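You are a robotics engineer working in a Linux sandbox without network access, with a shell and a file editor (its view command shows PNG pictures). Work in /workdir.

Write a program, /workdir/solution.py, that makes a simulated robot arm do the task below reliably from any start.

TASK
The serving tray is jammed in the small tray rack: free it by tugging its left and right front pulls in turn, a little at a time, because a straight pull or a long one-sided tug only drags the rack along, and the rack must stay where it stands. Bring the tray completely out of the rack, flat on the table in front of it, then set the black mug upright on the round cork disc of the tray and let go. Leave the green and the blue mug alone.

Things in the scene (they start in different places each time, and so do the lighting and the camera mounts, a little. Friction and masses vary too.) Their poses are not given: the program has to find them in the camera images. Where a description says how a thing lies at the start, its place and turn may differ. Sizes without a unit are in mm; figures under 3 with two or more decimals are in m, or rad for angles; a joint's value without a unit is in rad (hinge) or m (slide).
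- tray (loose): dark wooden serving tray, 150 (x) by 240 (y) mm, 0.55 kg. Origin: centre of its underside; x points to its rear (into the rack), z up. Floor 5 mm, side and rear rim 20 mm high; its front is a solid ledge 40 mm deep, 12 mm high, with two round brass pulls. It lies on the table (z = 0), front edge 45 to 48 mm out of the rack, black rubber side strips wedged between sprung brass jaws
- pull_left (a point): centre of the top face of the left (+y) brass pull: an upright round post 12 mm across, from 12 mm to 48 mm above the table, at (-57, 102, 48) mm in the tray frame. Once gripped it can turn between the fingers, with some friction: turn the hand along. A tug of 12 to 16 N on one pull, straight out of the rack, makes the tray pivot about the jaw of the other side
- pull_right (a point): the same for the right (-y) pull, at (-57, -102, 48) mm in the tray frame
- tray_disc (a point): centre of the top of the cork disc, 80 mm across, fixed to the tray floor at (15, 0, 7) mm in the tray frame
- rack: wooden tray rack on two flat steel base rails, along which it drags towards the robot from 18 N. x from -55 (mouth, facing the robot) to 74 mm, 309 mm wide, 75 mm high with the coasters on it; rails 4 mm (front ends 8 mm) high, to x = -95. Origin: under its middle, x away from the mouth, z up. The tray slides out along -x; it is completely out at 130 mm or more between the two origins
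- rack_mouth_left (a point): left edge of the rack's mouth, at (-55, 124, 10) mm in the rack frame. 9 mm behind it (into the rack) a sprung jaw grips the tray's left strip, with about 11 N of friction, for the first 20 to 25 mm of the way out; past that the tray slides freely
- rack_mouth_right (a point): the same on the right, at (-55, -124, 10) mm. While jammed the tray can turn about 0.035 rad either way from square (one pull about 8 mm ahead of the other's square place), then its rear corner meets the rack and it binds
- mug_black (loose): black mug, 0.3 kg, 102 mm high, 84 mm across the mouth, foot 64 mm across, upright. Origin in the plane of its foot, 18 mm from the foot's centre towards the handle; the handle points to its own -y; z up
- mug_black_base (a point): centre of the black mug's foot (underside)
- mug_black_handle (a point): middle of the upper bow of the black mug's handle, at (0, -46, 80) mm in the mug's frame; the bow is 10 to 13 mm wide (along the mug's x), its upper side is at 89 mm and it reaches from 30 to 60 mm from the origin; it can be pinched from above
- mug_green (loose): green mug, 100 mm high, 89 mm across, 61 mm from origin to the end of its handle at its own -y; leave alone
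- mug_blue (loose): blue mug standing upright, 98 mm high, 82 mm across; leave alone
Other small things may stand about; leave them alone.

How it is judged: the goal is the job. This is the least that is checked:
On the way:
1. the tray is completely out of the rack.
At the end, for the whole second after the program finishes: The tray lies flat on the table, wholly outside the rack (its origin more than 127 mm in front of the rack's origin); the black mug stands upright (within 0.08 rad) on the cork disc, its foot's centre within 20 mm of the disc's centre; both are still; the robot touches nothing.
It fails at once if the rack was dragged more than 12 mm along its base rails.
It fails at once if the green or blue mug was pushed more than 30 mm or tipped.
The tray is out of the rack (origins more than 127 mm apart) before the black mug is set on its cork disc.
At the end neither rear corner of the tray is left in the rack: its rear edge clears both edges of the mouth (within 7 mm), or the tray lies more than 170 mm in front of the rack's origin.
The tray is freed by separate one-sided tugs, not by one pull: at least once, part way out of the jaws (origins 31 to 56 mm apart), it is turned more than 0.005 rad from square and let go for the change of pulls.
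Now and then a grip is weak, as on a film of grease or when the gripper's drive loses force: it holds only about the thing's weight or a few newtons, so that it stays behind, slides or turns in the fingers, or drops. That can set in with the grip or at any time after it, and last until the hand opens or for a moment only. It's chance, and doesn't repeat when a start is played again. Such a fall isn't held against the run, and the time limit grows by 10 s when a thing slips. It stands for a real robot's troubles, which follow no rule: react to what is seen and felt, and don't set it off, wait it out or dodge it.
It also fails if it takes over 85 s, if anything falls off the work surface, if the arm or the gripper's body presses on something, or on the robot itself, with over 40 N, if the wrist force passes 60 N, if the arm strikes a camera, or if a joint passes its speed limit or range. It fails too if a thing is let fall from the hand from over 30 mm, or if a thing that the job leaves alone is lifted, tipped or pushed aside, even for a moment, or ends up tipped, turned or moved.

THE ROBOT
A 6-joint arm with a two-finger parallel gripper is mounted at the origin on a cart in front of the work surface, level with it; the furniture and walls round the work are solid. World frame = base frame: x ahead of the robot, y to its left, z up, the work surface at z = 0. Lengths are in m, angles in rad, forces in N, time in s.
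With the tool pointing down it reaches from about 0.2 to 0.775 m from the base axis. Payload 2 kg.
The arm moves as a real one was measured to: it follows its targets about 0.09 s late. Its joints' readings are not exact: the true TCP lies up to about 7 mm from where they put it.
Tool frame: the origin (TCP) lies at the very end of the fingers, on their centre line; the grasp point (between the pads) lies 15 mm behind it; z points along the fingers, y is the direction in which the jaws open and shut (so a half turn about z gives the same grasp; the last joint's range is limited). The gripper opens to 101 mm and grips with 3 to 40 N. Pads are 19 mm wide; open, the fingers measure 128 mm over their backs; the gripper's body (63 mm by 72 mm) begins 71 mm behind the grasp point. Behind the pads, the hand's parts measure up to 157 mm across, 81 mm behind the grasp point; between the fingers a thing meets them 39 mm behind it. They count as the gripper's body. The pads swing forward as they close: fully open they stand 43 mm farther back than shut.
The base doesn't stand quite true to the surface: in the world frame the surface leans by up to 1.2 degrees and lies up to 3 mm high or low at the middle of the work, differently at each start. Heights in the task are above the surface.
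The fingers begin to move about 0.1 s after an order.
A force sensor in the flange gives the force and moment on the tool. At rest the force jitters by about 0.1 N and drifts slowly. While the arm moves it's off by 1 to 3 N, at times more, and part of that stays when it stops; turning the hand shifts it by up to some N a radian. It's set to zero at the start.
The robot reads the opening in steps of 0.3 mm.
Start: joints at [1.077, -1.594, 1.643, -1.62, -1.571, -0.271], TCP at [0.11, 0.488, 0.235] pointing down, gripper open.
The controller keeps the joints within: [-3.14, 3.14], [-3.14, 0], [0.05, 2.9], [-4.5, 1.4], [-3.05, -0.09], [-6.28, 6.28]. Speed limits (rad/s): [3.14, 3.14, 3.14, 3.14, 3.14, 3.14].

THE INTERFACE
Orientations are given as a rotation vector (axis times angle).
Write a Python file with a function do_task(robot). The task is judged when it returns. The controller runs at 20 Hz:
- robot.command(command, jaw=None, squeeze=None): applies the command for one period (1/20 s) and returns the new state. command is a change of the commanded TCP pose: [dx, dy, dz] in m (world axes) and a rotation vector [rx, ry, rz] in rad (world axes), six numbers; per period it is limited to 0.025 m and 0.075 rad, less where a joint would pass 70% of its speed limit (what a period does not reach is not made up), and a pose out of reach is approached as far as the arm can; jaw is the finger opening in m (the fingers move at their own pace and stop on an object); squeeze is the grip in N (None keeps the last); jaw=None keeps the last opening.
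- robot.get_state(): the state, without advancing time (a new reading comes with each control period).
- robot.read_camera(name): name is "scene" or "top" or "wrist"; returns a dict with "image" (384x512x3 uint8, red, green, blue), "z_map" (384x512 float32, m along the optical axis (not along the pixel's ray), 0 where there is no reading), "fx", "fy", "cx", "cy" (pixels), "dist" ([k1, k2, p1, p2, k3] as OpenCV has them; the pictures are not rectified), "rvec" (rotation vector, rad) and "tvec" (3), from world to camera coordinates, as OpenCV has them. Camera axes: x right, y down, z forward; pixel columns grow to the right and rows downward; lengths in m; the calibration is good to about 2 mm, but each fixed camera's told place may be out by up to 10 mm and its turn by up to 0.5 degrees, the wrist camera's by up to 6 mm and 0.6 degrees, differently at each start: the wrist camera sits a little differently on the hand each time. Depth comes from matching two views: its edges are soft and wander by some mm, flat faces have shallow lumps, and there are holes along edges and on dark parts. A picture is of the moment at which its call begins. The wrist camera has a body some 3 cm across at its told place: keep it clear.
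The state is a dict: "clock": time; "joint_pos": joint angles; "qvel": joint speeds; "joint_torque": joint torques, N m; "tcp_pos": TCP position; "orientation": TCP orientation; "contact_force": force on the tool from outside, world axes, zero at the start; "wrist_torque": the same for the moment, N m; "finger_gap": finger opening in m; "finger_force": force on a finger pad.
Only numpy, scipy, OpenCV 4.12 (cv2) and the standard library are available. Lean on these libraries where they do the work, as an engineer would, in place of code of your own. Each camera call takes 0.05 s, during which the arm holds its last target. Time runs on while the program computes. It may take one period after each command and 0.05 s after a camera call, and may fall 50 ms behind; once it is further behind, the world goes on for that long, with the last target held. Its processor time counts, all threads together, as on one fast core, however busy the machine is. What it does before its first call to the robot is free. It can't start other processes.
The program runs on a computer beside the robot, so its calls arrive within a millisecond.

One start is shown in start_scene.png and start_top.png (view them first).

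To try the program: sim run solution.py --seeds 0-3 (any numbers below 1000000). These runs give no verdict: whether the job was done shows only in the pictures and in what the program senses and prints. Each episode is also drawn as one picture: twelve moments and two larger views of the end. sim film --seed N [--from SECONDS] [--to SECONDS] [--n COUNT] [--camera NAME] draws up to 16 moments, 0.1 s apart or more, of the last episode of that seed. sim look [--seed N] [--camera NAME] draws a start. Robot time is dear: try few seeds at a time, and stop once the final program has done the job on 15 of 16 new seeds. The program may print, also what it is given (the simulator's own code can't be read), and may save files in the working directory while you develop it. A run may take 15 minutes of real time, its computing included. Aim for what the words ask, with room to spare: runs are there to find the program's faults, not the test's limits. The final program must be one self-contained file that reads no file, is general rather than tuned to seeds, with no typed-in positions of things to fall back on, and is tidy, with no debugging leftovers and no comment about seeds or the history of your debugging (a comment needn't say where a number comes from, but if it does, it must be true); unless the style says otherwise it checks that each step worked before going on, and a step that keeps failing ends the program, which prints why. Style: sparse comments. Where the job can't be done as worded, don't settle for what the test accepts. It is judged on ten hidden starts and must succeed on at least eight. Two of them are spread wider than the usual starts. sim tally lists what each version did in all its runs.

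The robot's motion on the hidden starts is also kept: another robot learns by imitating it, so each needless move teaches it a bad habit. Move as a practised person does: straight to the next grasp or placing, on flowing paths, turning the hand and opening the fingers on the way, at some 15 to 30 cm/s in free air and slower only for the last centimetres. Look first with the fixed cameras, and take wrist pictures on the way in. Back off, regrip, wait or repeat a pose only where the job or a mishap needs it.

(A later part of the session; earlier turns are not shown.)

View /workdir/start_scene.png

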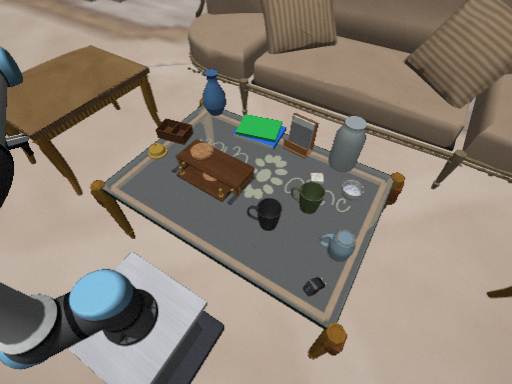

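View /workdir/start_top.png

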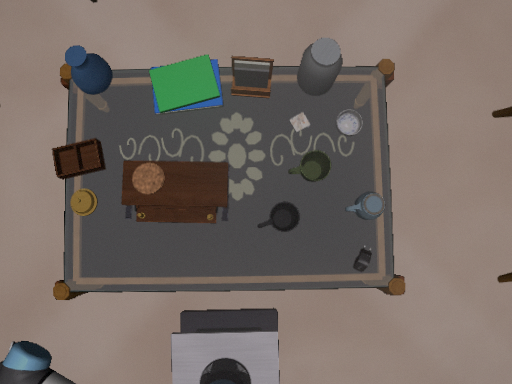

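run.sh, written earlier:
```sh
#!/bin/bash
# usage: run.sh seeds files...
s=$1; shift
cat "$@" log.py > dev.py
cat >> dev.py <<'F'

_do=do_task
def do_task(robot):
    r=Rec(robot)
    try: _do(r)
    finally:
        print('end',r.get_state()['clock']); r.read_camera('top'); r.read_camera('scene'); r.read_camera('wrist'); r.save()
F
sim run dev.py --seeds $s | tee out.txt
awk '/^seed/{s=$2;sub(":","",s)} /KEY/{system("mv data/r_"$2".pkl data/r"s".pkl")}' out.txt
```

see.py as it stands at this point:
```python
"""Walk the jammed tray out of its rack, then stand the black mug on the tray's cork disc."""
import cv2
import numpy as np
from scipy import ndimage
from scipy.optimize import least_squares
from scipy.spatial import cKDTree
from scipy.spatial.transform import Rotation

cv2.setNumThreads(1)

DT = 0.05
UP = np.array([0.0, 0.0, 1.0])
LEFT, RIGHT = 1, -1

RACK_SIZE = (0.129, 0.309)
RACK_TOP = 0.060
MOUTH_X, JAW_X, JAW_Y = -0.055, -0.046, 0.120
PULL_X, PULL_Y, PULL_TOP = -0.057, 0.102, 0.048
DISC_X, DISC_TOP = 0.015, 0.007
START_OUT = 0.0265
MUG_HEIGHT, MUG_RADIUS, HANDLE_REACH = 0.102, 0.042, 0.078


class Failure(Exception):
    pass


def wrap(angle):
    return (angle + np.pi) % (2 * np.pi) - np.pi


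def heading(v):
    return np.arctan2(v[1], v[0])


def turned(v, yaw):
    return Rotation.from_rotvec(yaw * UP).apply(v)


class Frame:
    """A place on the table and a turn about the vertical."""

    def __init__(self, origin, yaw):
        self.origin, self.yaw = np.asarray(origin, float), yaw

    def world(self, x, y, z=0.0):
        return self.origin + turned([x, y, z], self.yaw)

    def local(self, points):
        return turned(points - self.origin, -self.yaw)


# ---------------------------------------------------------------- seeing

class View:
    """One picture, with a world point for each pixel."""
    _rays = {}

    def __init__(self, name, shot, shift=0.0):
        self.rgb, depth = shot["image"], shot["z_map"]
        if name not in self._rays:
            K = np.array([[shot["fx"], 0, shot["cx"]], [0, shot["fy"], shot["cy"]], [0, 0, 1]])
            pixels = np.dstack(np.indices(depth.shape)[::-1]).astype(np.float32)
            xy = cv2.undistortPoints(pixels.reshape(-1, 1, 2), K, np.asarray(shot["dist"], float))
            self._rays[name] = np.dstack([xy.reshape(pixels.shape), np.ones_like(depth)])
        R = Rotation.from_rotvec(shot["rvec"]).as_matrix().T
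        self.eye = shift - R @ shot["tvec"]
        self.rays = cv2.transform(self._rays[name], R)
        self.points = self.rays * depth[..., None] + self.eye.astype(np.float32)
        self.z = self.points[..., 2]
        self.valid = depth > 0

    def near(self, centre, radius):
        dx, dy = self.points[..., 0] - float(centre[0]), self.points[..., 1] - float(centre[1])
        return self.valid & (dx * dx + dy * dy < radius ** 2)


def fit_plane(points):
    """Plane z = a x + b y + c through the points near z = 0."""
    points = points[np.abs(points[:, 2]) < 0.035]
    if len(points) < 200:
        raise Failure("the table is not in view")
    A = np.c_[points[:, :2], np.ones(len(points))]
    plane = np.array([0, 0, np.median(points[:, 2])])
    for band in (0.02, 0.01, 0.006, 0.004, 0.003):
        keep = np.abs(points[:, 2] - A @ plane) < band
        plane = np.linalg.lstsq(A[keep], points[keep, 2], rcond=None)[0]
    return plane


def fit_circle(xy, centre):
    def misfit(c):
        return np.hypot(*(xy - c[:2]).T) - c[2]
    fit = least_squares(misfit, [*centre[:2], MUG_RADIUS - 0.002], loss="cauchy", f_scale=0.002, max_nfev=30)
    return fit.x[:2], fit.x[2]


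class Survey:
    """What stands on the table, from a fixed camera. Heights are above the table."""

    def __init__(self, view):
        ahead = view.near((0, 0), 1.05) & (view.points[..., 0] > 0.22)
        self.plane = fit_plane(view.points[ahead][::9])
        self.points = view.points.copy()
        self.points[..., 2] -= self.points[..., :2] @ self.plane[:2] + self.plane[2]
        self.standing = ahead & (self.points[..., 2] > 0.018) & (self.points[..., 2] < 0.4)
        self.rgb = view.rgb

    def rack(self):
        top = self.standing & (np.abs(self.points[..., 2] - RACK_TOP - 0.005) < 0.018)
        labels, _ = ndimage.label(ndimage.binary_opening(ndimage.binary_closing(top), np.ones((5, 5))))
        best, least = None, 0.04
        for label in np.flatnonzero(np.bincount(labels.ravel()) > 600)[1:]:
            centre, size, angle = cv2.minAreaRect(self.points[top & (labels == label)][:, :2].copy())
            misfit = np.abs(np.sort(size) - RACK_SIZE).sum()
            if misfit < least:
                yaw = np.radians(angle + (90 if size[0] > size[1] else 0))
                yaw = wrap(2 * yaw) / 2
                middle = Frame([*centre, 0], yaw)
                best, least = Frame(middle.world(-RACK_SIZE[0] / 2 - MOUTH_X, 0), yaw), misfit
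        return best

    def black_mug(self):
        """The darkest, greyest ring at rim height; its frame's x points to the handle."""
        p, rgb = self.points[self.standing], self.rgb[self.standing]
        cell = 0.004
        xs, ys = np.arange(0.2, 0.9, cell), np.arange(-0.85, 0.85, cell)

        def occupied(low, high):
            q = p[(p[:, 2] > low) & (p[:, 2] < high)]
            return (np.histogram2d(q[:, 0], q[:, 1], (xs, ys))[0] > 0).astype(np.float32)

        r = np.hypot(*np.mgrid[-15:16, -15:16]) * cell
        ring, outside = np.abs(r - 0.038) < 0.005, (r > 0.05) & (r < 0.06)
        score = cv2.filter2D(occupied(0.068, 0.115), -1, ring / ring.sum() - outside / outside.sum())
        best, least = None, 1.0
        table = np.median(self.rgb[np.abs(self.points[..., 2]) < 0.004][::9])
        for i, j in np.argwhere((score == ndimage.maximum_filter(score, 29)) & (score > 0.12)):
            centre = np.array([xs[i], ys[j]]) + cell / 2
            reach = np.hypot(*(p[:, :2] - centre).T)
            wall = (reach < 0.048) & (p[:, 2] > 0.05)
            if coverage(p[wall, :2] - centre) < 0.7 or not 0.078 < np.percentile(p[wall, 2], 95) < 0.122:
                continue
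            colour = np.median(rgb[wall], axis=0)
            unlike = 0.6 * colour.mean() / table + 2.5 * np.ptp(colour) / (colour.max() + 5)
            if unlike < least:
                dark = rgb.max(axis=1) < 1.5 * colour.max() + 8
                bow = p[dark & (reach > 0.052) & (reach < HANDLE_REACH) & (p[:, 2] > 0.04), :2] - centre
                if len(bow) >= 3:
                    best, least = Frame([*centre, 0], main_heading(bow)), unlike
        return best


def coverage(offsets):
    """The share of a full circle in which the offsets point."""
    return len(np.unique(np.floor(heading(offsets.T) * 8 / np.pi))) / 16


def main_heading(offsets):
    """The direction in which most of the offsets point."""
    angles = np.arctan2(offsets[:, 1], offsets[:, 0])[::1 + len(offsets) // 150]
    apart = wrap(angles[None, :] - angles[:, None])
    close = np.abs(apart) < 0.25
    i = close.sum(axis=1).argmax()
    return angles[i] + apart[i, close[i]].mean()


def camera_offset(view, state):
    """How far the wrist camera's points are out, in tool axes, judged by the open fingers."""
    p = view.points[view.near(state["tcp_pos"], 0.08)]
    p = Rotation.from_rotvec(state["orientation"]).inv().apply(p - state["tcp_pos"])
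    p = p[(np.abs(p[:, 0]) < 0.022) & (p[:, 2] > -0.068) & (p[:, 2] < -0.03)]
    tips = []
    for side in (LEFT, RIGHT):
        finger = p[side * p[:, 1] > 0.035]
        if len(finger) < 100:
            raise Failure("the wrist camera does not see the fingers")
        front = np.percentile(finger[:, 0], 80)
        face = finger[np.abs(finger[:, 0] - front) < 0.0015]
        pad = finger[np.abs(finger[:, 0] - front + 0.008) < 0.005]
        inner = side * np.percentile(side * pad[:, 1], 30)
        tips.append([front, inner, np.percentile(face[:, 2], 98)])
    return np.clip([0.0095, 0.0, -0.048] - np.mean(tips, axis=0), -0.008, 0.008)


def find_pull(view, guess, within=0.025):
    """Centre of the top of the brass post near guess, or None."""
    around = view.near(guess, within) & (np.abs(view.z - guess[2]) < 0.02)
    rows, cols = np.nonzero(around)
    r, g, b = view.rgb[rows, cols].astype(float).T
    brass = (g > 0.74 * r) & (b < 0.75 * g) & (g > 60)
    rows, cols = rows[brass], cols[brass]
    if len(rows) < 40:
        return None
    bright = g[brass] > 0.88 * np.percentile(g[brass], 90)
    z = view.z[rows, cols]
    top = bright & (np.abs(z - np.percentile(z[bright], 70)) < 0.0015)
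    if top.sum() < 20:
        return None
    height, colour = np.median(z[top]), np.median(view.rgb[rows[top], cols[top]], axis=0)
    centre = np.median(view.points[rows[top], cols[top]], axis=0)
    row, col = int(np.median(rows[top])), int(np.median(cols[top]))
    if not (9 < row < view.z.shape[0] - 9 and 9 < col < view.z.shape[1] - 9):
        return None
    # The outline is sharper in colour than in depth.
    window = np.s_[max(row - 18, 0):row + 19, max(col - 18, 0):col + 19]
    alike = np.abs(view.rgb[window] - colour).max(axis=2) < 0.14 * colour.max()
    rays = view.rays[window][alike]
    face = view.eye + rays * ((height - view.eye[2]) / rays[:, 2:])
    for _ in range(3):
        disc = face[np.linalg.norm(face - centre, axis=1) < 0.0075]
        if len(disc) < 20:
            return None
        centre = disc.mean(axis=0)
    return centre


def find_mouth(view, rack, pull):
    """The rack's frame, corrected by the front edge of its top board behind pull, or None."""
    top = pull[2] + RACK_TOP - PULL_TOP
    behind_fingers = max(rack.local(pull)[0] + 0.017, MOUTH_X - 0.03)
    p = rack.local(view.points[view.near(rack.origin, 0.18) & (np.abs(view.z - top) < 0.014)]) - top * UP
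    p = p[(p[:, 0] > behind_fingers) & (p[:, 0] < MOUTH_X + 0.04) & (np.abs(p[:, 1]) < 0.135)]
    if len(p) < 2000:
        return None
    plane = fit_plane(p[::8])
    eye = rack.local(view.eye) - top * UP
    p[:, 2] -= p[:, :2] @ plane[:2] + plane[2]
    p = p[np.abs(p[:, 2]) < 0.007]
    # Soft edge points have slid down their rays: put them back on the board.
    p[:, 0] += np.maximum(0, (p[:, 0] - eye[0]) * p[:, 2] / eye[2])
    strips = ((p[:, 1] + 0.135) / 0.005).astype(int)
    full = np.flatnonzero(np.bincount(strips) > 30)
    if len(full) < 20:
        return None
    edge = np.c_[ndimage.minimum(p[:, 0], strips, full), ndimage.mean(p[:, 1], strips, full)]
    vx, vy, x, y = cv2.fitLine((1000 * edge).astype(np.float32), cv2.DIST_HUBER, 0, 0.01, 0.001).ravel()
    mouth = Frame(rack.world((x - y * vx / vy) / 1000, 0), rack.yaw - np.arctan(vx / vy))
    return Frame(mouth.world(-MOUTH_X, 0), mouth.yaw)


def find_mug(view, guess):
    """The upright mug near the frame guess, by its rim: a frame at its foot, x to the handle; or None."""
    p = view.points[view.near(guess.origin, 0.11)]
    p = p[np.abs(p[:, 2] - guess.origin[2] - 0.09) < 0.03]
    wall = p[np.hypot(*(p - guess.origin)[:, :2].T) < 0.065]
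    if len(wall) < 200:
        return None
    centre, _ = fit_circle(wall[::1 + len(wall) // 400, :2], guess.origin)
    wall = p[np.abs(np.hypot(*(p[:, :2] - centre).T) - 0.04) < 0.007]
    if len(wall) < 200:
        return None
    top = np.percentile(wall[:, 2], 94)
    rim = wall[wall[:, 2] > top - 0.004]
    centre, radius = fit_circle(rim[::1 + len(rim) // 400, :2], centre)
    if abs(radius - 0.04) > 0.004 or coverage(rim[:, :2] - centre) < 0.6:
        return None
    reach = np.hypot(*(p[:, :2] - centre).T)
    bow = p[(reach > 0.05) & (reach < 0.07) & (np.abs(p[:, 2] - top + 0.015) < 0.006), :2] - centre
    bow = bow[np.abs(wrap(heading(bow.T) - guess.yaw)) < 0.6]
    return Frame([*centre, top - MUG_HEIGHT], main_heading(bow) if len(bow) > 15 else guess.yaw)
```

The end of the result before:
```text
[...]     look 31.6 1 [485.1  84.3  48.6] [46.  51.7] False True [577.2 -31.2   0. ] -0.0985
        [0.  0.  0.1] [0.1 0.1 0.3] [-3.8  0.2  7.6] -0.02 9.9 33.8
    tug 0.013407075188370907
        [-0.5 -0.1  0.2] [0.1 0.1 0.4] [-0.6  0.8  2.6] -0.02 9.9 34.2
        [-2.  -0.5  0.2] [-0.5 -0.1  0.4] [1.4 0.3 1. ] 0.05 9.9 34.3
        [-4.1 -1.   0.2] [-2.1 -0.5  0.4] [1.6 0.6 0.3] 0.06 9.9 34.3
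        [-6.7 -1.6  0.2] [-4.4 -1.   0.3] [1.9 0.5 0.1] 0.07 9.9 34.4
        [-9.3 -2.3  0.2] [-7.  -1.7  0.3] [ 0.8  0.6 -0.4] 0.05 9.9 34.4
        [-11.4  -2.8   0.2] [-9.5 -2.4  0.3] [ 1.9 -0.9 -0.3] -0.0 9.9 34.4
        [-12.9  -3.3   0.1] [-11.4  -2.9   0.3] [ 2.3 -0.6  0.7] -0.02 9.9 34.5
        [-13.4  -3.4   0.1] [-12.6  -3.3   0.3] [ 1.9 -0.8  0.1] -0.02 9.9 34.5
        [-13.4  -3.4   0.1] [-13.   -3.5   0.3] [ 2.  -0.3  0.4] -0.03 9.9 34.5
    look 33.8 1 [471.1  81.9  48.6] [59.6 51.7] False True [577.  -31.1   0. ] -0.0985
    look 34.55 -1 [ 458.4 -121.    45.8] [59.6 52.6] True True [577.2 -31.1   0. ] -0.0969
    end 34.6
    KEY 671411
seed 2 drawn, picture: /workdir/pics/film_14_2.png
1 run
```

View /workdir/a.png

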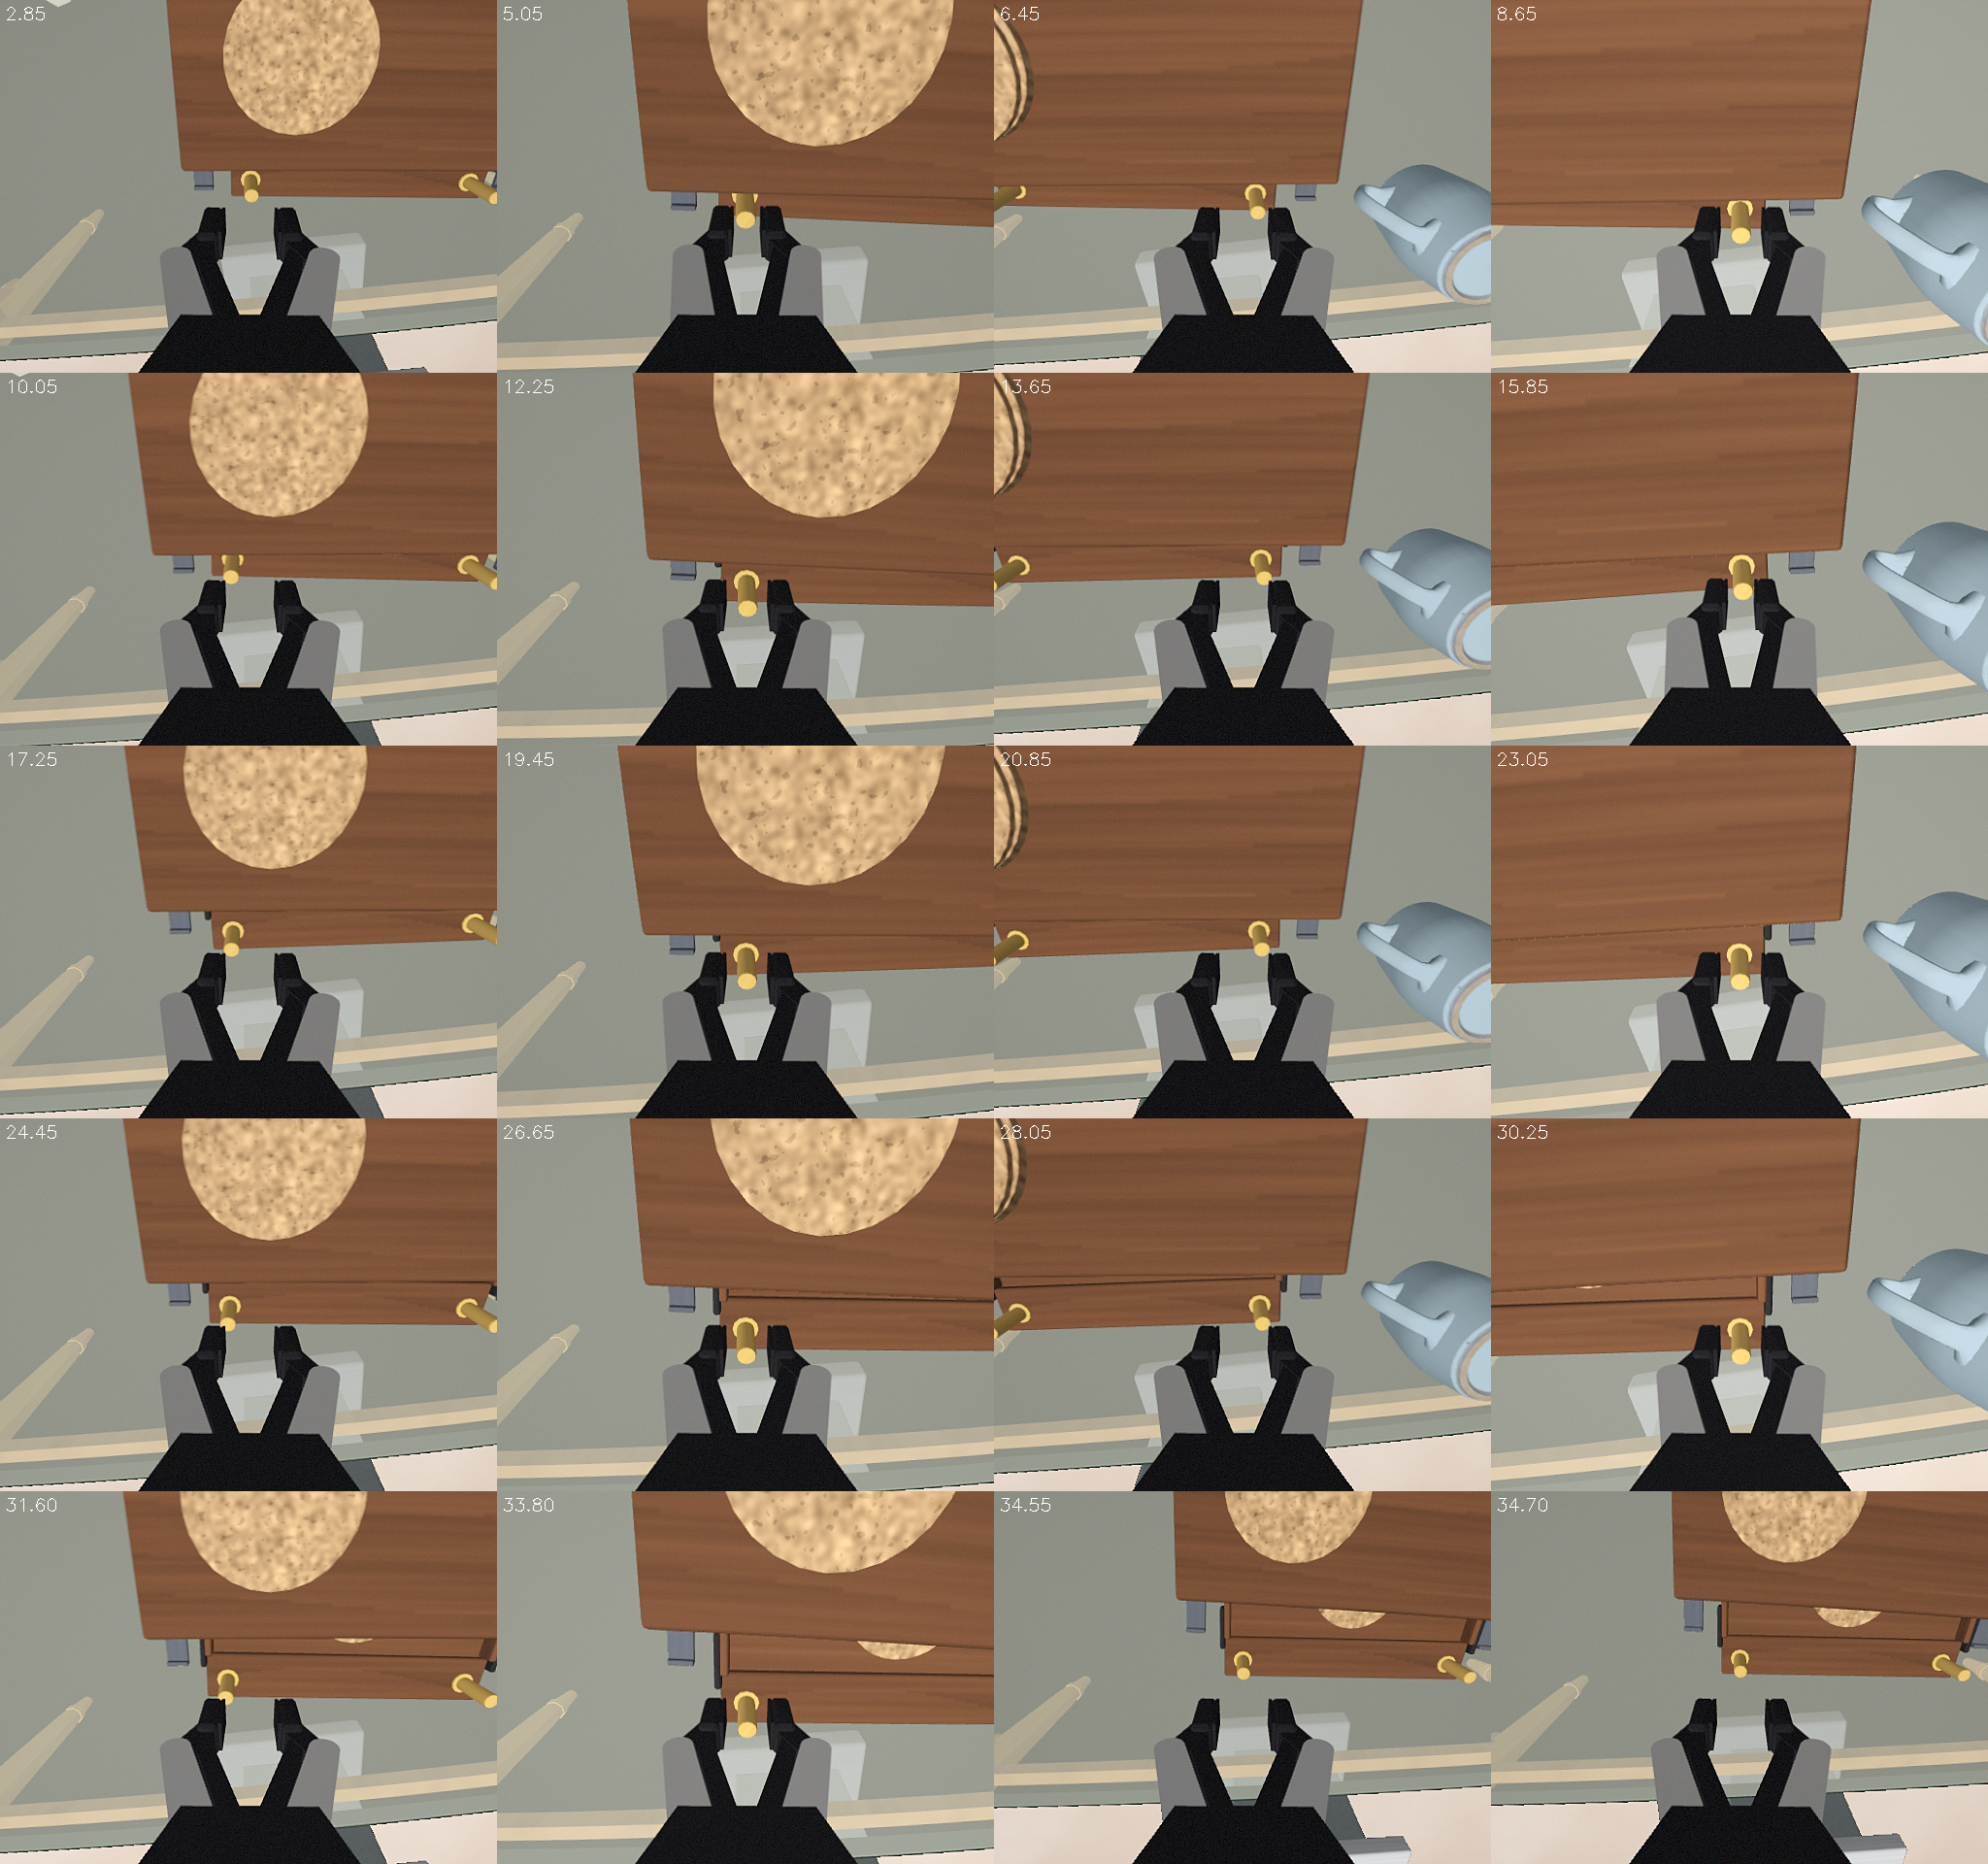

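```bash
cd /workdir; python3 - <<'E'
s=open('see.py').read()
a=s.index("def find_mouth"); b=s.index("def find_mug")
s=s[:a]+'''def front_edge(p):
    """The line along the low-x side of the points, as its x at y = 0 and its turn; or None."""
    if len(p) < 300:
        return None
    strips = ((p[:, 1] - p[:, 1].min()) / 0.005).astype(int)
    full = np.flatnonzero(np.bincount(strips) > 15)
    if len(full) < 12:
        return None
    edge = [(p[strips == i, 0].min(), p[strips == i, 1].mean()) for i in full]
    vx, vy, x, y = cv2.fitLine(1000 * np.float32(edge), cv2.DIST_HUBER, 0, 0.01, 0.001).ravel()
    return float(x - y * vx / vy) / 1000, -float(np.arctan(vx / vy))


def find_mouth(view, rack, pull):
    """The rack's frame, corrected by the front edge of its top board behind pull; or None."""
    top = (pull[2] + RACK_TOP - PULL_TOP) * UP
    behind_fingers = max(rack.local(pull)[0] + 0.017, MOUTH_X - 0.03)
    p = rack.local(view.level(top[2], 0.014) - top)
    p = p[(p[:, 0] > behind_fingers) & (p[:, 0] < MOUTH_X + 0.04) & (np.abs(p[:, 1]) < 0.135)]
    if len(p) < 800:
        return None
    p[:, 2] = heights(p, fit_plane(p[::3]))
    p = p[np.abs(p[:, 2]) < 0.007]
    # Soft edge points have slid down their rays: put them back on the board.
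    eye = rack.local(view.eye - top)
    p[:, 0] += np.maximum(0, (p[:, 0] - eye[0]) * p[:, 2] / eye[2])
    edge = front_edge(p)
    if edge is None or abs(edge[1]) > 0.08:
        return None
    mouth = Frame(rack.world(edge[0], 0), rack.yaw + edge[1])
    return Frame(mouth.world(-MOUTH_X, 0), mouth.yaw)


def find_tray(view, pull, side, yaw):
    """The tray's frame from one pull and the ledge's front edge; yaw is kept if the edge is hidden."""
    foot = Frame(pull - PULL_TOP * UP, yaw)
    p = foot.local(view.level(foot.origin[2] + 0.005, 0.016))
    p = p[(side * p[:, 1] < -0.03) & (side * p[:, 1] > -0.17) & (np.abs(p[:, 0] + 0.05) < 0.065)]
    table = p[p[:, 0] < -0.045]
    if len(table) > 300:
        edge = front_edge(p[(heights(p, fit_plane(table)) > 0.007) & (p[:, 0] > -0.045)])
        if edge is not None:
            foot.yaw += edge[1]
    return Frame(foot.world(-PULL_X, -side * PULL_Y), foot.yaw)


'''+s[b:]
s=s.replace('''radius ** 2)

''','''radius ** 2)

    def level(self, z, within):
        """Points of every third column at about height z."""
        return self.points[:, ::3][self.valid[:, ::3] & (np.abs(self.z[:, ::3] - z) < within)]

''',1)
s=s.replace('''def fit_circle''','''def heights(points, plane):
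    return points[..., 2] - points[..., :2] @ plane[:2] - plane[2]


def fit_circle''',1)
s=s.replace("self.points[..., 2] -= self.points[..., :2] @ self.plane[:2] + self.plane[2]","self.points[..., 2] = heights(view.points, self.plane)")
s=s.replace("def __init__(self, view):","def __init__(self, view, ceiling=0.4):").replace("(self.points[..., 2] < 0.4)","(self.points[..., 2] < ceiling)")
s=s.replace("coverage(rim[:, :2] - centre) < 0.6","coverage(rim[:, :2] - centre) < 0.45")
open('see.py','w').write(s)
E
cat > t5.py <<'E'
from see import *
import pickle,time
np.set_printoptions(precision=1,suppress=True,linewidth=170)
log,pics=pickle.load(open(f'data/r2.pkl','rb'))
off=camera_offset(View('wrist',pics[0][1]),pics[0][2]);s=Survey(View('top',pics[1][1]));r=s.rack();tr=Frame(r.world(-START_OUT,0),r.yaw)
for k,(n,c,st) in enumerate(pics[2:20]):
    t=time.process_time();sd=1-2*(k//2%2)
    v=View(n,c,Rotation.from_rotvec(st['orientation']).apply(off));g=tr.world(PULL_X,sd*PULL_Y,PULL_TOP)
    p=find_pull(v,g);r=find_mouth(v,r,p);tr=find_tray(v,p,sd,tr.yaw)
    print(sd,(p-g)*1000,'%.1f rack %.4f tray %.4f lead %.1f t %.3f'%((PULL_X-r.local(p)[0])*1000,r.yaw,tr.yaw,(tr.yaw-r.yaw)*204,time.process_time()-t))
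E
python3 t5.py
cat > job.py <<'E'

# ---------------------------------------------------------------- the tray

PULL_OPENING, PULL_DEPTH = 0.034, 0.028
LEAD = 0.0057           # how far a tug puts one pull ahead of the other
WIND_UP = 0.0013        # the arm's give under a tug
TUG_LIMIT = 17.3
JAMMED_TO, CLEAR_OUT, FINAL_OUT = 0.042, 0.138, 0.150


class TrayJob:
    def __init__(self, arm, rack):
        self.arm, self.rack = arm, rack
        self.tray = Frame(rack.world(-START_OUT, 0), rack.yaw)
        self.out = {LEFT: START_OUT, RIGHT: START_OUT}      # between the origins, reckoned at each pull
        self.free = {LEFT: False, RIGHT: False}
        self.rack_at_first = None
        self.rest = self.firm = None

    def pull(self, side):
        return self.tray.world(PULL_X, side * PULL_Y, PULL_TOP)

    def measure(self, side, guess):
        for within in (0.025, 0.04, 0.06):
            view = self.arm.look()
            pull = find_pull(view, guess, within)
            if pull is not None:
                break
        else:
            raise Failure("the wrist camera does not find the pull")
        self.rack = find_mouth(view, self.rack, pull) or self.rack
        self.tray = find_tray(view, pull, side, self.tray.yaw)
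        self.out[side] = PULL_X - self.rack.local(pull)[0]
        if self.free[-side]:
            self.out[-side] = PULL_X - self.rack.local(self.pull(-side))[0]
        self.rack_at_first = self.rack_at_first or self.rack
        dbg('measure',self.arm.state['clock'],side,'err',(pull-guess)*1000,'out',np.array([self.out[1],self.out[-1]])*1000,'yaw %.3f %.3f'%(self.rack.yaw,self.tray.yaw),'drag %.1f'%(self.rack_at_first.local(self.rack.origin)[0]*1000))
        if self.rack_at_first.local(self.rack.origin)[0] < -0.010:
            raise Failure("the rack is being dragged along")

    def approach(self, side):
        """From afar to just above a pull, with a look on the way in."""
        arm = self.arm
        arm.jaw, arm.squeeze = PULL_OPENING, 40
        above = self.pull(side) + 0.04 * UP
        arm.head_for(above, arm.time_to(above, self.tray.yaw), yaw=self.tray.yaw)
        arm.run(leave=0.3)
        self.measure(side, self.pull(side))
        arm.head_for(np.r_[self.pull(side)[:2], above[2]], 0.35, yaw=self.tray.yaw)
        arm.head_for(self.pull(side) - PULL_DEPTH * UP, 0.75)

    def hop(self, side):
        """Up, across and down to the other pull."""
        arm = self.arm
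        above = self.pull(side) + 0.018 * UP
        arm.shift((above[2] - arm.goal[2]) * UP, 0.45)
        arm.head_for(above, 1.05, after=0.22, yaw=self.tray.yaw)
        arm.head_for(self.pull(side) - PULL_DEPTH * UP, 0.55, after=1.05)

    def grip(self, side):
        arm = self.arm
        if not arm.run(leave=0.05, guard=12):
            arm.shift(0.02 * UP, 0.3)
            arm.run()
            self.measure(side, self.pull(side))
            self.hop(side)
            return False
        self.measure(side, self.pull(side))
        place = self.pull(side) - PULL_DEPTH * UP
        arm.head_for(place, 0.1 + np.linalg.norm(place - arm.goal[:3]) / 0.05, yaw=self.tray.yaw)
        arm.run(leave=0.15)
        self.rest = arm.close(0.012)
        self.firm = arm.state["finger_force"]
        if 0.007 < arm.gap < 0.015:
            return True
        arm.open(PULL_OPENING, 0.028)
        return False

    def haul(self, side):
        """Play the strokes while yielding sideways and up; stop at a bind or a slip.

        Returns whether the grip held, and the last resistance.
        """
        arm = self.arm
        start, begun = arm.position, arm.target[:3]
        settle = 2
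        trace=[]
        while settle:
            force = turned(arm.force - self.rest, -self.rack.yaw)
            asked = turned(begun - arm.target[:3], -self.rack.yaw)[0]
            moved = turned(start - arm.position, -self.rack.yaw)[0]
            trace.append([moved*1000,*force,arm.state['wrist_torque'][2]*100,arm.state['finger_force']])
            too_easy = force[0] < 4.5 and moved > 0.002 and self.out[side] + moved < JAMMED_TO
            if too_easy or arm.gap < 0.007 or arm.state["finger_force"] < 0.85 * self.firm:
                arm.stop()
                dbg('SLIP',too_easy,arm.gap,self.firm,np.array(trace[-3:]))
                return False, force[0]
            if np.abs(force).max() > TUG_LIMIT and asked > 0.004:
                dbg('BIND')
                arm.stop()
            settle -= not len(arm.steps)
            arm.tick(turned([0, 2e-5 * force[1], 1e-5 * (force[2] - 0.5)], self.rack.yaw))
        trace=np.array(trace)
        dbg('  haul', trace[::3].T if moved>.02 else trace[:,1])
        return True, force[0]

    def plan_tug(self, side):
        """Swing the pull about the far jaw until it leads the other one."""
        lever = PULL_Y + JAW_Y
        turn = np.clip(self.out[-side] - self.out[side] + LEAD, 0.002, 0.013) / (2 * PULL_Y)
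        sideways = side * turn * (PULL_X - self.out[side] - JAW_X)
        self.arm.shift(turned([-turn * lever - WIND_UP, sideways, 0], self.rack.yaw), 0.4 + 7 * turn, turn=side * turn)

    def plan_slide(self, side):
        """Square the tray and draw it all the way out."""
        way = max(FINAL_OUT - self.out[side], 0.0)
        sideways = side * PULL_Y - self.rack.local(self.pull(side))[1]
        skew = self.tray.yaw - self.rack.yaw
        self.arm.shift(turned([0, -skew * (PULL_X - self.out[side] - JAW_X), 0], self.rack.yaw), 0.5, turn=-skew)
        first = 0.0 if self.free[side] else min(way, 0.012)
        self.arm.shift(turned([-first, 0, 0], self.rack.yaw), 0.8)
        self.arm.shift(turned([first - way, 0, 0], self.rack.yaw), 0.5 + way / 0.1, after=0.4 if first else 0.0)

    def bring_out(self):
        """Returns the tray's frame, with the open fingers still round the last pull."""
        arm = self.arm
        side = min((LEFT, RIGHT), key=lambda s: np.linalg.norm(self.pull(s) - arm.position))
        self.approach(side)
        setbacks = 0
        while setbacks < 5:
            if not self.grip(side):
                setbacks += 1
                continue
            before, start = self.out[side], arm.position
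            (self.plan_slide if self.free[-side] else self.plan_tug)(side)
            held, resistance = self.haul(side)
            moved = turned(start - arm.position, -self.rack.yaw)[0]
            arm.open(PULL_OPENING, 0.02)
            self.measure(side, arm.position + PULL_DEPTH * UP)
            if min(self.out.values()) > CLEAR_OUT:
                return self.tray
            gain = self.out[side] - before
            held = held and gain > moved - 0.003
            setbacks = 0 if gain > 0.002 else setbacks + 1
            loose = held and resistance < 4.5 and self.out[side] > JAMMED_TO
            self.free[side] = loose or self.out[side] > 0.055
            lead = self.out[side] - self.out[-side]
            if lead > (0.008 if self.free[-side] else 0.0 if held else LEAD / 2):
                side = -side
                self.hop(side)
        raise Failure("the tray does not come any further out")


# ---------------------------------------------------------------- the mug

WIDE_OPEN = 0.101
GRIP_HEIGHT = MUG_HEIGHT - 0.047       # TCP over the mug's foot; the spread fingers end well short of the TCP
LOOK_HEIGHT = 0.11
CARRY_HEIGHT = 0.042


class MugJob:
    def __init__(self, arm, survey, mug, rack, tray):
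        self.arm, self.mug, self.tray = arm, mug, tray
        self.disc = tray.world(DISC_X, 0, DISC_TOP)
        p = survey.points[survey.standing]
        at_mug, at_rack = mug.local(p), rack.local(p)
        own = (np.hypot(*at_mug[:, :2].T) < 0.06) | (np.hypot(at_mug[:, 0] - 0.06, at_mug[:, 1]) < 0.03)
        old_tray = (np.abs(at_rack[:, 0] + 0.1) < 0.035) & (np.abs(at_rack[:, 1]) < 0.14)
        pulls = [tray.world(PULL_X, side * PULL_Y, PULL_TOP) for side in (LEFT, RIGHT)]
        self.obstacles = np.vstack([p[~own & ~old_tray & (p[:, 2] > 0.025)], pulls])

    def grasp_yaw(self):
        """Jaws across the mouth, clear of the handle and the neighbours, with little turning."""
        outline = np.array([[0, 0.06, 0.08], [0, -0.06, 0.08], [0, 0.08, 0.14], [0, -0.08, 0.14], [0.11, 0, 0.22]])
        tree = cKDTree(self.obstacles[np.hypot(*(self.obstacles - self.mug.origin)[:, :2].T) < 0.2])
        now = self.arm.goal[3]

        def cost(yaw):
            askew = abs(wrap(2 * (yaw - self.mug.yaw))) / 2
            room = tree.query(self.mug.origin + turned(outline, yaw))[0].min()
            return abs(yaw - now) + 1.5 * askew ** 2 + 20 * (askew > 0.8) + 200 * max(0, 0.025 - room)

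        return min(heading(self.mug.origin) + np.arange(-2.2, 2.21, 0.1), key=cost)

    def locate(self):
        """Find the mug from above: where it is expected, or else anywhere in view."""
        view = self.arm.look()
        mug = find_mug(view, self.mug)
        if mug is None:
            guess = Survey(view, ceiling=0.125).black_mug()
            mug = guess and find_mug(view, guess)
        dbg('locate',self.arm.state['clock'],mug and ((mug.origin-self.mug.origin)*1000,mug.origin*1000,mug.yaw-self.mug.yaw))
        self.mug = mug or self.mug
        return mug is not None

    def move_above(self):
        arm = self.arm
        arm.jaw = WIDE_OPEN
        above, yaw = np.r_[self.mug.origin[:2], LOOK_HEIGHT], self.grasp_yaw()
        rise = LOOK_HEIGHT - arm.goal[2]
        arm.shift(rise * UP, 0.2 + abs(rise) / 0.2)
        arm.head_for(above, arm.time_to(above, yaw), after=0.15 if rise > 0.03 else 0.0, yaw=yaw)
        arm.run(leave=0.25)

    def grasp(self):
        arm = self.arm
        above = np.r_[self.mug.origin[:2], arm.goal[2]]
        seconds = 0.3 + np.linalg.norm(above - arm.goal[:3]) / 0.15
        arm.head_for(above, seconds)
        arm.head_for(self.mug.origin + GRIP_HEIGHT * UP, 0.65, after=seconds - 0.3)
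        if not arm.run(leave=0.05, guard=10):
            return False
        arm.squeeze = 25
        arm.close(2 * MUG_RADIUS)
        dbg('grasp',arm.gap,arm.state['finger_force'],arm.force)
        return 0.074 < arm.gap < 0.09

    def route(self, start, end):
        """The cheapest of some arcs to the disc: its sideways bulge and the height it needs."""
        way = (end - start) * [1, 1, 0]
        across = np.cross(UP, way) / max(np.linalg.norm(way), 1e-6)
        s = np.linspace(0, 1, 25)[1:, None]
        handle = turned([HANDLE_REACH - 0.015, 0, 0], self.mug.yaw)
        floors = np.array([0.0, 0.04, 0.055, 0.08, 0.115, 0.3])
        trees = [cKDTree(self.obstacles[self.obstacles[:, 2] > z, :2], balanced_tree=False) for z in floors[:-1]]

        def blocked(tree, path):
            for offset, radius in ((0.0, MUG_RADIUS + 0.022), (handle, 0.034)):
                at_ends = tree.query(np.array([start + offset, end + offset])[:, :2])[0].min()
                limit = min(radius, max(at_ends - 0.003, radius - 0.022))
                if tree.query((path + offset)[:, :2], distance_upper_bound=limit)[0].min() < limit:
                    return True
            return False

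        options = []
        for bulge in np.arange(-0.16, 0.161, 0.02):
            path = start + s * way + 4 * s * (1 - s) * bulge * across
            if np.hypot(*path[:, :2].T).min() < 0.3 and abs(bulge) > 0.01:
                continue
            height = max(CARRY_HEIGHT, floors[sum(blocked(tree, path) for tree in trees)] + 0.02)
            length = np.linalg.norm(np.diff(np.vstack([start, path]), axis=0), axis=1).sum()
            options.append((length + 3 * height, bulge, height, length))
        _, bulge, height, length = min(options)
        dbg('route',bulge,height,length)
        return lambda s: np.c_[s * way + 4 * s * (1 - s) * bulge * across, 0 * s], height, length

    def carry(self):
        """Lift the mug and bring it over the disc; False if it leaves the fingers."""
        arm = self.arm
        gap = arm.gap
        path, height, length = self.route(self.mug.origin, self.disc)
        rise = max(self.mug.origin[2], self.tray.origin[2]) + height - self.mug.origin[2]
        lifting = 0.3 + rise / 0.2
        arm.shift(rise * UP, lifting)
        arm.follow(path, 0.35 + length / 0.21, after=lifting - 0.25)
        trace=[]
        while len(arm.steps) > 3:
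            arm.tick()
            trace.append([arm.gap*1000,arm.state['finger_force'],arm.force[2]])
            if arm.gap < gap - 0.01:
                dbg('DROP',np.array(trace).T)
                arm.brake()
                return False
        dbg(np.array(trace)[::3].T)
        return True

    def set_down(self):
        arm = self.arm
        hand = arm.position
        held = find_mug(arm.look(), Frame(hand - GRIP_HEIGHT * UP, self.mug.yaw))
        offset = hand - held.origin if held else GRIP_HEIGHT * UP
        dbg('held',held is not None,offset*1000)
        arm.head_for(self.disc + offset + 0.004 * UP, 0.55)
        if arm.run(leave=0.05, guard=4):
            rest = arm.force[2]
            for _ in range(25):
                arm.tick(-0.0007 * UP)
                if arm.force[2] - rest > 2.0:
                    break
            dbg('touch',_,(arm.position-offset-self.disc)*1000,arm.force[2]-rest)

    def let_go(self):
        arm = self.arm
        self.mug = Frame([*arm.position[:2], self.disc[2]], self.mug.yaw)
        arm.open(WIDE_OPEN, 0.095)
        arm.shift(max(0.0, LOOK_HEIGHT - arm.goal[2]) * UP, 0.5)
        arm.run()

    def serve(self):
        for _ in range(5):
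            self.move_above()
            if not self.locate():
                self.mug = look_round(self.arm, Survey.black_mug, "the black mug standing upright")
                continue
            if self.grasp() and self.carry():
                self.set_down()
            self.let_go()
            if self.locate():
                miss = self.mug.origin - self.disc
                dbg('MISS',miss*1000)
                if np.hypot(*miss[:2]) < 0.012 and abs(miss[2]) < 0.007:
                    return
        raise Failure("the black mug could not be stood on the disc")


def look_round(arm, find, what):
    for camera in ("top", "scene"):
        found = find(Survey(View(camera, arm.robot.read_camera(camera))))
        if found:
            return found
    raise Failure(f"the fixed cameras do not see {what}")


def do_task(robot):
    try:
        arm = Arm(robot)
        survey = Survey(View("top", robot.read_camera("top")))
        rack = survey.rack() or look_round(arm, Survey.rack, "the rack")
        mug = survey.black_mug() or look_round(arm, Survey.black_mug, "the black mug")
        tray = TrayJob(arm, rack).bring_out()
        MugJob(arm, survey, mug, rack, tray).serve()
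        print("Done: the tray is out and the black mug stands on its disc.")
    except Failure as why:
        print(f"Stopped: {why}.")
E
python3 - <<'E'
s=open('/workdir/arm.py').read()
a=s.index("    def tick"); b=s.index("    def look")
s=s[:a]+'''    def brake(self):
        self.steps = self.steps[:1] * np.array([[0.75], [0.5], [0.25]]) if len(self.steps) else self.steps

    def tick(self, nudge=(0.0, 0.0, 0.0)):
        step = self.steps[:1].sum(axis=0) + np.r_[nudge, 0.0]
        self.steps = self.steps[1:]
        self.target = self.target + step
        self.state = self.robot.command(np.r_[step[:3], 0, 0, step[3]], jaw=self.jaw, squeeze=self.squeeze)

    def run(self, leave=0.0, guard=np.inf):
        """Carry out the strokes but for their last seconds; False if stopped by a push from below."""
        rest = self.force[2]
        while len(self.steps) > round(leave / DT):
            self.tick()
            if self.force[2] - rest > guard:
                dbg('GUARD',self.force)
                self.stop()
                self.tick(max(0.0, self.position[2] - self.target[2]) * UP)
                return False
        return True

    def close(self, width):
        """Shut the fingers on a thing so wide; returns the wrist force from just before they met it."""
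        self.jaw, rest = 0.0, self.force
        for count in range(25):
            gap = self.gap
            self.tick()
            if self.gap > width + 0.002 and self.state["finger_force"] < 0.5:
                rest = self.force
            if count > 2 and gap - self.gap < 0.0005:
                break
        return rest

    def open(self, jaw, enough):
        self.jaw = jaw
        for _ in range(25):
            if self.gap > enough:
                break
            self.tick()

'''+s[b:]
open('/workdir/arm.py','w').write(s)
E
cat >> log.py <<'E'
np.set_printoptions(precision=1,suppress=True,linewidth=220,legacy='1.25')
dbg=print
E
./run.sh 0-1 see.py arm.py job.py
```

```text
1 [-7.4  2.8  0.3] 24.8 rack -0.1059 tray -0.1051 lead 0.2 t 0.019
1 [3.3 0.1 0.3] 21.1 rack -0.1014 tray -0.1186 lead -3.5 t 0.018
-1 [-2.8  0.1 -3.1] 27.2 rack -0.0959 tray -0.1187 lead -4.7 t 0.016
-1 [-0.9  0.6  0.4] 27.8 rack -0.0970 tray -0.1487 lead -10.6 t 0.019
1 [-2.5  0.6  2.6] 21.5 rack -0.1031 tray -0.1289 lead -5.3 t 0.015
1 [-11.8  -1.2   0.4] 32.8 rack -0.1008 tray -0.0756 lead 5.1 t 0.017
-1 [-1.5  0.1 -3.2] 28.8 rack -0.0938 tray -0.0950 lead -0.3 t 0.018
-1 [ 1.8 -0.2  0.2] 26.6 rack -0.0975 tray -0.0797 lead 3.6 t 0.017
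1 [-1.   0.3  2.9] 32.5 rack -0.1015 tray -0.0642 lead 7.6 t 0.016
1 [-1.  -0.6  0.1] 33.7 rack -0.0990 tray -0.0520 lead 9.6 t 0.017
-1 [-3.6 -0.1 -3.3] 27.2 rack -0.0908 tray -0.0730 lead 3.6 t 0.017
-1 [-11.7   4.1   1. ] 38.4 rack -0.0987 tray -0.1291 lead -6.2 t 0.017
1 [-1.   0.1  2.4] 34.3 rack -0.1001 tray -0.1090 lead -1.8 t 0.016
1 [-10.3  -0.9   0.7] 44.4 rack -0.1028 tray -0.0638 lead 8.0 t 0.017
-1 [-3.2  0.9 -3.5] 39.6 rack -0.0960 tray -0.0692 lead 5.5 t 0.017
-1 [-12.2   3.8  -0.4] 51.7 rack -0.0961 tray -0.1238 lead -5.7 t 0.018
1 [ 1.5 -0.5  2.7] 46.1 rack -0.0959 tray -0.1143 lead -3.8 t 0.016
1 [-14.1  -2.5   0.1] 59.7 rack -0.0976 tray -0.0593 lead 7.8 t 0.017
seed 0: ran (31.55 s)
  peaks (forces smoothed over 0.04 s; joint_speed as a share of its limit): {'wrist_N': 26.82, 'joint_speed': 0.35}
  printed:
    measure 2.85 1 err [-7.7  5.3  2.6] out [25.8 26.5] yaw -0.116 -0.109 drag 0.0
    measure 3.6 1 err [ 0.  -1.2  0.6] out [26.2 26.5] yaw -0.117 -0.115 drag 0.5
      haul [-3.  -2.7 -0.6  2.8  8.5 10.7 10.9 11.  12.3 12.3 12.  11.6 10.6  9.8]
    measure 4.95 1 err [ 7.9 -0.4  0.1] out [26.1 26.5] yaw -0.117 -0.093 drag 0.5
    measure 4.95 1 err [-0.  0. -0.] out [26.  26.5] yaw -0.115 -0.100 drag 0.5
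      haul [-2.8 -2.7 -1.   2.7  8.4 11.9 12.4 12.6 13.6 13.7 13.2 13.7 14.2 14.5]
    measure 6.45 1 err [ 2.  -0.3  0.5] out [31.9 26.5] yaw -0.114 -0.068 drag 0.6
    measure 8.05 -1 err [-5.3  0.8 -2.6] out [31.9 25.2] yaw -0.116 -0.072 drag -1.9
      haul [-1.6 -1.1  0.7  3.5  8.3 11.5 10.4 10.8 10.2 11.4 11.5 12.4 13.4 13.6 13.4 13.9 14.7 13.9 13.6]
    measure 9.7 -1 err [2.5 0.1 1.3] out [31.9 37.8] yaw -0.113 -0.157 drag -1.8
    measure 11.3 1 err [-1.6  0.1  1.8] out [33.2 37.8] yaw -0.120 -0.119 drag 0.1
      haul [-0.9 -0.5  0.9  4.5  9.4 10.9 11.3 11.8 12.2 11.6 11.3 11.7 12.4 11.5 11.7 11.7  9.5]
    measure 12.8 1 err [ 9.3 -0.   0.1] out [36.  37.8] yaw -0.119 -0.109 drag -0.2
    measure 12.8 1 err [-0.1  0.  -0.1] out [36.  37.8] yaw -0.116 -0.120 drag -0.0
      haul [-3.2 -2.8 -1.5  1.9  6.8 12.1 11.9 11.8 11.6 11.2 10.7 12.3 11.8 11.7 12. ]
    measure 14.4 1 err [ 1.7 -0.3  0.8] out [43.8 37.8] yaw -0.118 -0.065 drag -0.1
    measure 16.0 -1 err [-7.5  1.  -2.8] out [43.8 39.3] yaw -0.111 -0.101 drag -2.1
      haul [-0.6 -0.3  0.8  3.4  8.  10.9 10.9 12.1 11.3 11.9 12.  12.9  3.4  3.2  2.9  3.6  4.1]
    measure 17.6 -1 err [ 0.5 -0.9 -0. ] out [43.8 50.5] yaw -0.113 -0.139 drag -2.4
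    measure 19.2 1 err [ 3.  -0.7  2.8] out [44.9 47.7] yaw -0.117 -0.130 drag -0.1
      haul [[  0.    0.1   1.4   5.6  10.5  18.2  28.   39.8  53.2  67.2  80.4  91.6  99.7 104. ]
     [ -0.9   1.8   6.9   0.7   0.4   0.7   1.6   0.3   0.9   0.3   0.9   1.3   1.2   1.1]
     [ -0.6  -0.5   0.1  -0.3   0.1   0.5   0.   -0.3  -0.2  -0.5  -0.1  -0.9  -0.1   0.1]
     [  2.6   0.7  -2.6  -3.1  -2.8  -2.6  -1.2  -0.4  -1.    0.6   1.7   1.9   0.8   1.5]
     [-14.9 -14.7  -6.1  -0.   -0.5   1.1   1.8   2.7   4.    4.4   4.8  -1.8  -1.5  -1.4]
     [ 34.2  34.3  34.6  34.8  34.8  34.9  35.   35.1  35.2  35.3  35.3  35.3  35.3  35.3]]
    measure 21.95 1 err [0.1 0.  0. ] out [149.9 147. ] yaw -0.117 -0.102 drag -0.1
    locate 24.6 (array([-0.7,  1.8, -3.9]), array([ 545.3, -454.2,   -3.9]), 0.020572228315250296)
    grasp 0.081504 34.81273003168813 [ 4.2 -1.3  6.2]
    route -0.020000000000000073 0.1 0.4487916724510237
    [[81.5 81.2 81.2 81.2 81.2 81.2 81.2 81.2 81.2 81.2 81.2 81.2 81.2 81.2 81.2 81.2 81.2 81.2 81.2 81.2]
     [34.7 37.8 37.8 37.8 37.8 37.8 37.8 37.8 37.8 37.8 37.8 37.8 37.8 37.8 37.8 37.8 37.8 37.8 37.8 37.8]
     [ 4.5 -4.6 -3.9 -3.7 -3.8 -2.9 -3.1 -3.6 -3.5 -3.7 -3.1 -3.6 -2.4 -2.8 -3.3 -2.9 -2.6 -3.5 -2.4 -3.8]]
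    held True [-4.5 -4.9 50. ]
    touch 2 [-0.4  0.2  3.2] 23.64412951678209
    locate 30.05 (array([ 1. , -0.7, -1.8]), array([520.7, -13.7,   8.7]), 0.005212642051712235)
    MISS [-3.9 -5.4 -1.8]
    Done: the tray is out and the black mug stands on its disc.
    end 30.1
    KEY 720483
seed 1: ran (37.05 s)
  peaks (forces smoothed over 0.04 s; joint_speed as a share of its limit): {'wrist_N': 38.33, 'joint_speed': 0.51}
  printed:
    measure 2.4 1 err [ 2.1 -8.7 -2.3] out [25.8 26.5] yaw 0.146 0.145 drag 0.0
    measure 3.15 1 err [-0.  -1.   0.5] out [27.  26.5] yaw 0.145 0.169 drag 0.9
      haul [-1.6 -1.4  0.3  3.6  7.7 13.  11.9 12.7 12.8 13.  13.5 13.9 13.8 13.8]
    measure 4.5 1 err [2.  0.2 0.7] out [31.6 26.5] yaw 0.145 0.190 drag 0.6
    measure 6.1 -1 err [-7.3 -1.1 -0.3] out [31.6 27.4] yaw 0.145 0.163 drag -1.7
      haul [-1.7 -1.4  0.6  3.7  8.4 10.4 10.7 11.7 12.1 11.3 12.1 11.9 11.7 12.1 12.  12.7 12.2]
    measure 7.7 -1 err [1.9 0.4 0.8] out [31.6 37.5] yaw 0.152 0.115 drag -2.4
    measure 9.3 1 err [ 1.1 -0.  -0.2] out [32.5 37.5] yaw 0.144 0.137 drag 0.3
    SLIP True 0.009622 34.076084084808826 [[ 4.4  5.4  2.   0.9 -3.2 34.1]
     [ 5.7  5.7  2.6  0.2 -2.3 34.1]
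     [ 7.   3.6  2.8  0.4 -1.9 34. ]]
    measure 10.55 1 err [14.3  4.7  0.2] out [27.4 37.5] yaw 0.143 0.127 drag 0.2
    measure 10.55 1 err [-0.1 -0.  -0.2] out [27.4 37.5] yaw 0.143 0.118 drag 0.2
      haul [-2.5 -2.1 -1.   2.   6.8 10.5 10.3 11.   5.6  6.4  5.8 10.7 11.2 11.6 12.  11.9 12.4 12.4 12.5]
    measure 12.45 1 err [6.3 1.2 0.5] out [36.4 37.5] yaw 0.145 0.183 drag 0.3
    measure 12.45 1 err [ 0.  0. -0.] out [36.3 37.5] yaw 0.144 0.148 drag 0.2
      haul [-2.8 -2.4 -1.6  0.9  6.3 11.9 11.  10.9 11.1 11.  11.7 11.3 11.7 11.4 12.2]
    measure 14.0 1 err [1.8 0.3 0.8] out [43.3 37.5] yaw 0.144 0.169 drag 0.2
    measure 15.6 -1 err [-2.1 -0.  -0.7] out [43.3 38.7] yaw 0.151 0.158 drag -2.2
      haul [-1.9 -1.6 -0.3  2.2  7.4 10.9 11.  11.4 12.4 12.1 12.1 12.   0.3  3.3  3.8  4.1  4.4]
    measure 17.1 -1 err [ 0.7 -0.7  0.2] out [43.3 50.4] yaw 0.151 0.098 drag -2.5
    measure 18.7 1 err [-1.5 -0.3  0.6] out [44.4 49. ] yaw 0.146 0.123 drag 0.2
      haul [[  0.    0.1   1.4   5.4  10.2  17.9  27.6  39.4  52.8  66.8  80.   91.2  99.5 103.9]
     [ -1.2   2.1   7.8   0.8   1.5   2.4   1.6   2.7   3.1   3.5   3.5   3.5   3.1   3.1]
     [ -0.7   0.1   0.1   1.1  -0.6   0.6   0.2   1.   -0.1  -0.2  -0.2  -0.5   0.1  -0.4]
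     [  2.6   0.4  -2.6  -1.1  -0.9   0.8   1.7   4.3   4.8   6.2   7.2   7.1   6.6   6.1]
     [ -8.7  -7.9  -0.4   5.    9.7  15.4  16.   16.9  10.9   8.5  17.   17.   18.4  16.4]
     [ 34.1  34.3  34.6  34.8  34.9  35.1  35.3  35.4  35.6  35.7  35.8  35.9  35.9  35.9]]
    measure 21.4 1 err [ 0.4 -0.1  0.3] out [149.6 135.7] yaw 0.146 0.214 drag 0.2
    measure 23.0 -1 err [-10.4  -1.9  -0.3] out [152.7 146.3] yaw 0.146 0.178 drag 0.2
      haul [-1.1 -1.   1.   0.8  0.5  0.4 -0.1  0.2  0.1 -0.6 -0.9 -0.2  0.2  0.3  0.3  0.1  0.4  0.1]
    measure 24.7 -1 err [-0.  -0.1 -0.2] out [146.9 150.1] yaw 0.146 0.130 drag 0.2
    locate 26.5 (array([10.5, -8.7,  0.4]), array([ 424.5, -376.7,    0.4]), -0.006758824256885232)
    grasp 0.081504 30.716522933085713 [-0.6  1.5  8.3]
    route -8.326672684688674e-17 0.075 0.493516619755857
    [[81.5 81.2 81.2 81.2 81.2 81.2 81.2 81.2 81.2 81.2 81.2 81.2 81.2 81.2 81.2 81.2 81.2 81.2 81.2 81.2]
     [31.2 37.9 37.9 37.9 37.9 37.9 37.9 37.9 37.9 37.9 37.9 37.9 37.9 37.9 37.9 37.9 37.9 37.9 37.9 37.9]
     [ 6.5 -4.4 -2.9 -2.6 -2.6 -3.  -3.  -2.3 -2.9 -3.6 -3.5 -3.2 -4.  -3.5 -4.1 -3.5 -3.1 -2.3 -3.7 -3.2]]
    held True [ -2.7 -12.4  49.4]
    touch 2 [-0.   0.2  3.8] 37.43095015296616
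    locate 32.05 (array([ 1.6, -0.7, -1.8]), array([525.3,  93.3,   5.6]), 0.01535418732784688)
    MISS [ -1.1 -12.9  -1.8]
    locate 32.25 (array([ 0.2,  0. , -0. ]), array([525.5,  93.3,   5.5]), 0.0007122655432902913)
    grasp 0.081504 29.75378156438751 [-3.2  1.1 10. ]
    route -8.326672684688674e-17 0.042 0.0128511481250723
    [[81.5 81.2 81.2 81.2]
     [30.6 37.9 37.9 37.9]
     [ 7.5 -3.7 -3.1 -2.2]]
    held False [ 0.  0. 55.]
    touch 8 [-0.1  0.  -1.2] 15.5312645892425
    locate 35.55 (array([ 0.4, -0.1, -1.9]), array([526.7, 106.1,   5.4]), -0.00718514516430524)
    MISS [ 0.2 -0.  -1.9]
    Done: the tray is out and the black mug stands on its disc.
    end 35.6
    KEY 749673
seed 0 drawn, picture: /workdir/pics/film_16_0.png
seed 1 drawn, picture: /workdir/pics/film_16_1.png
2 run
```

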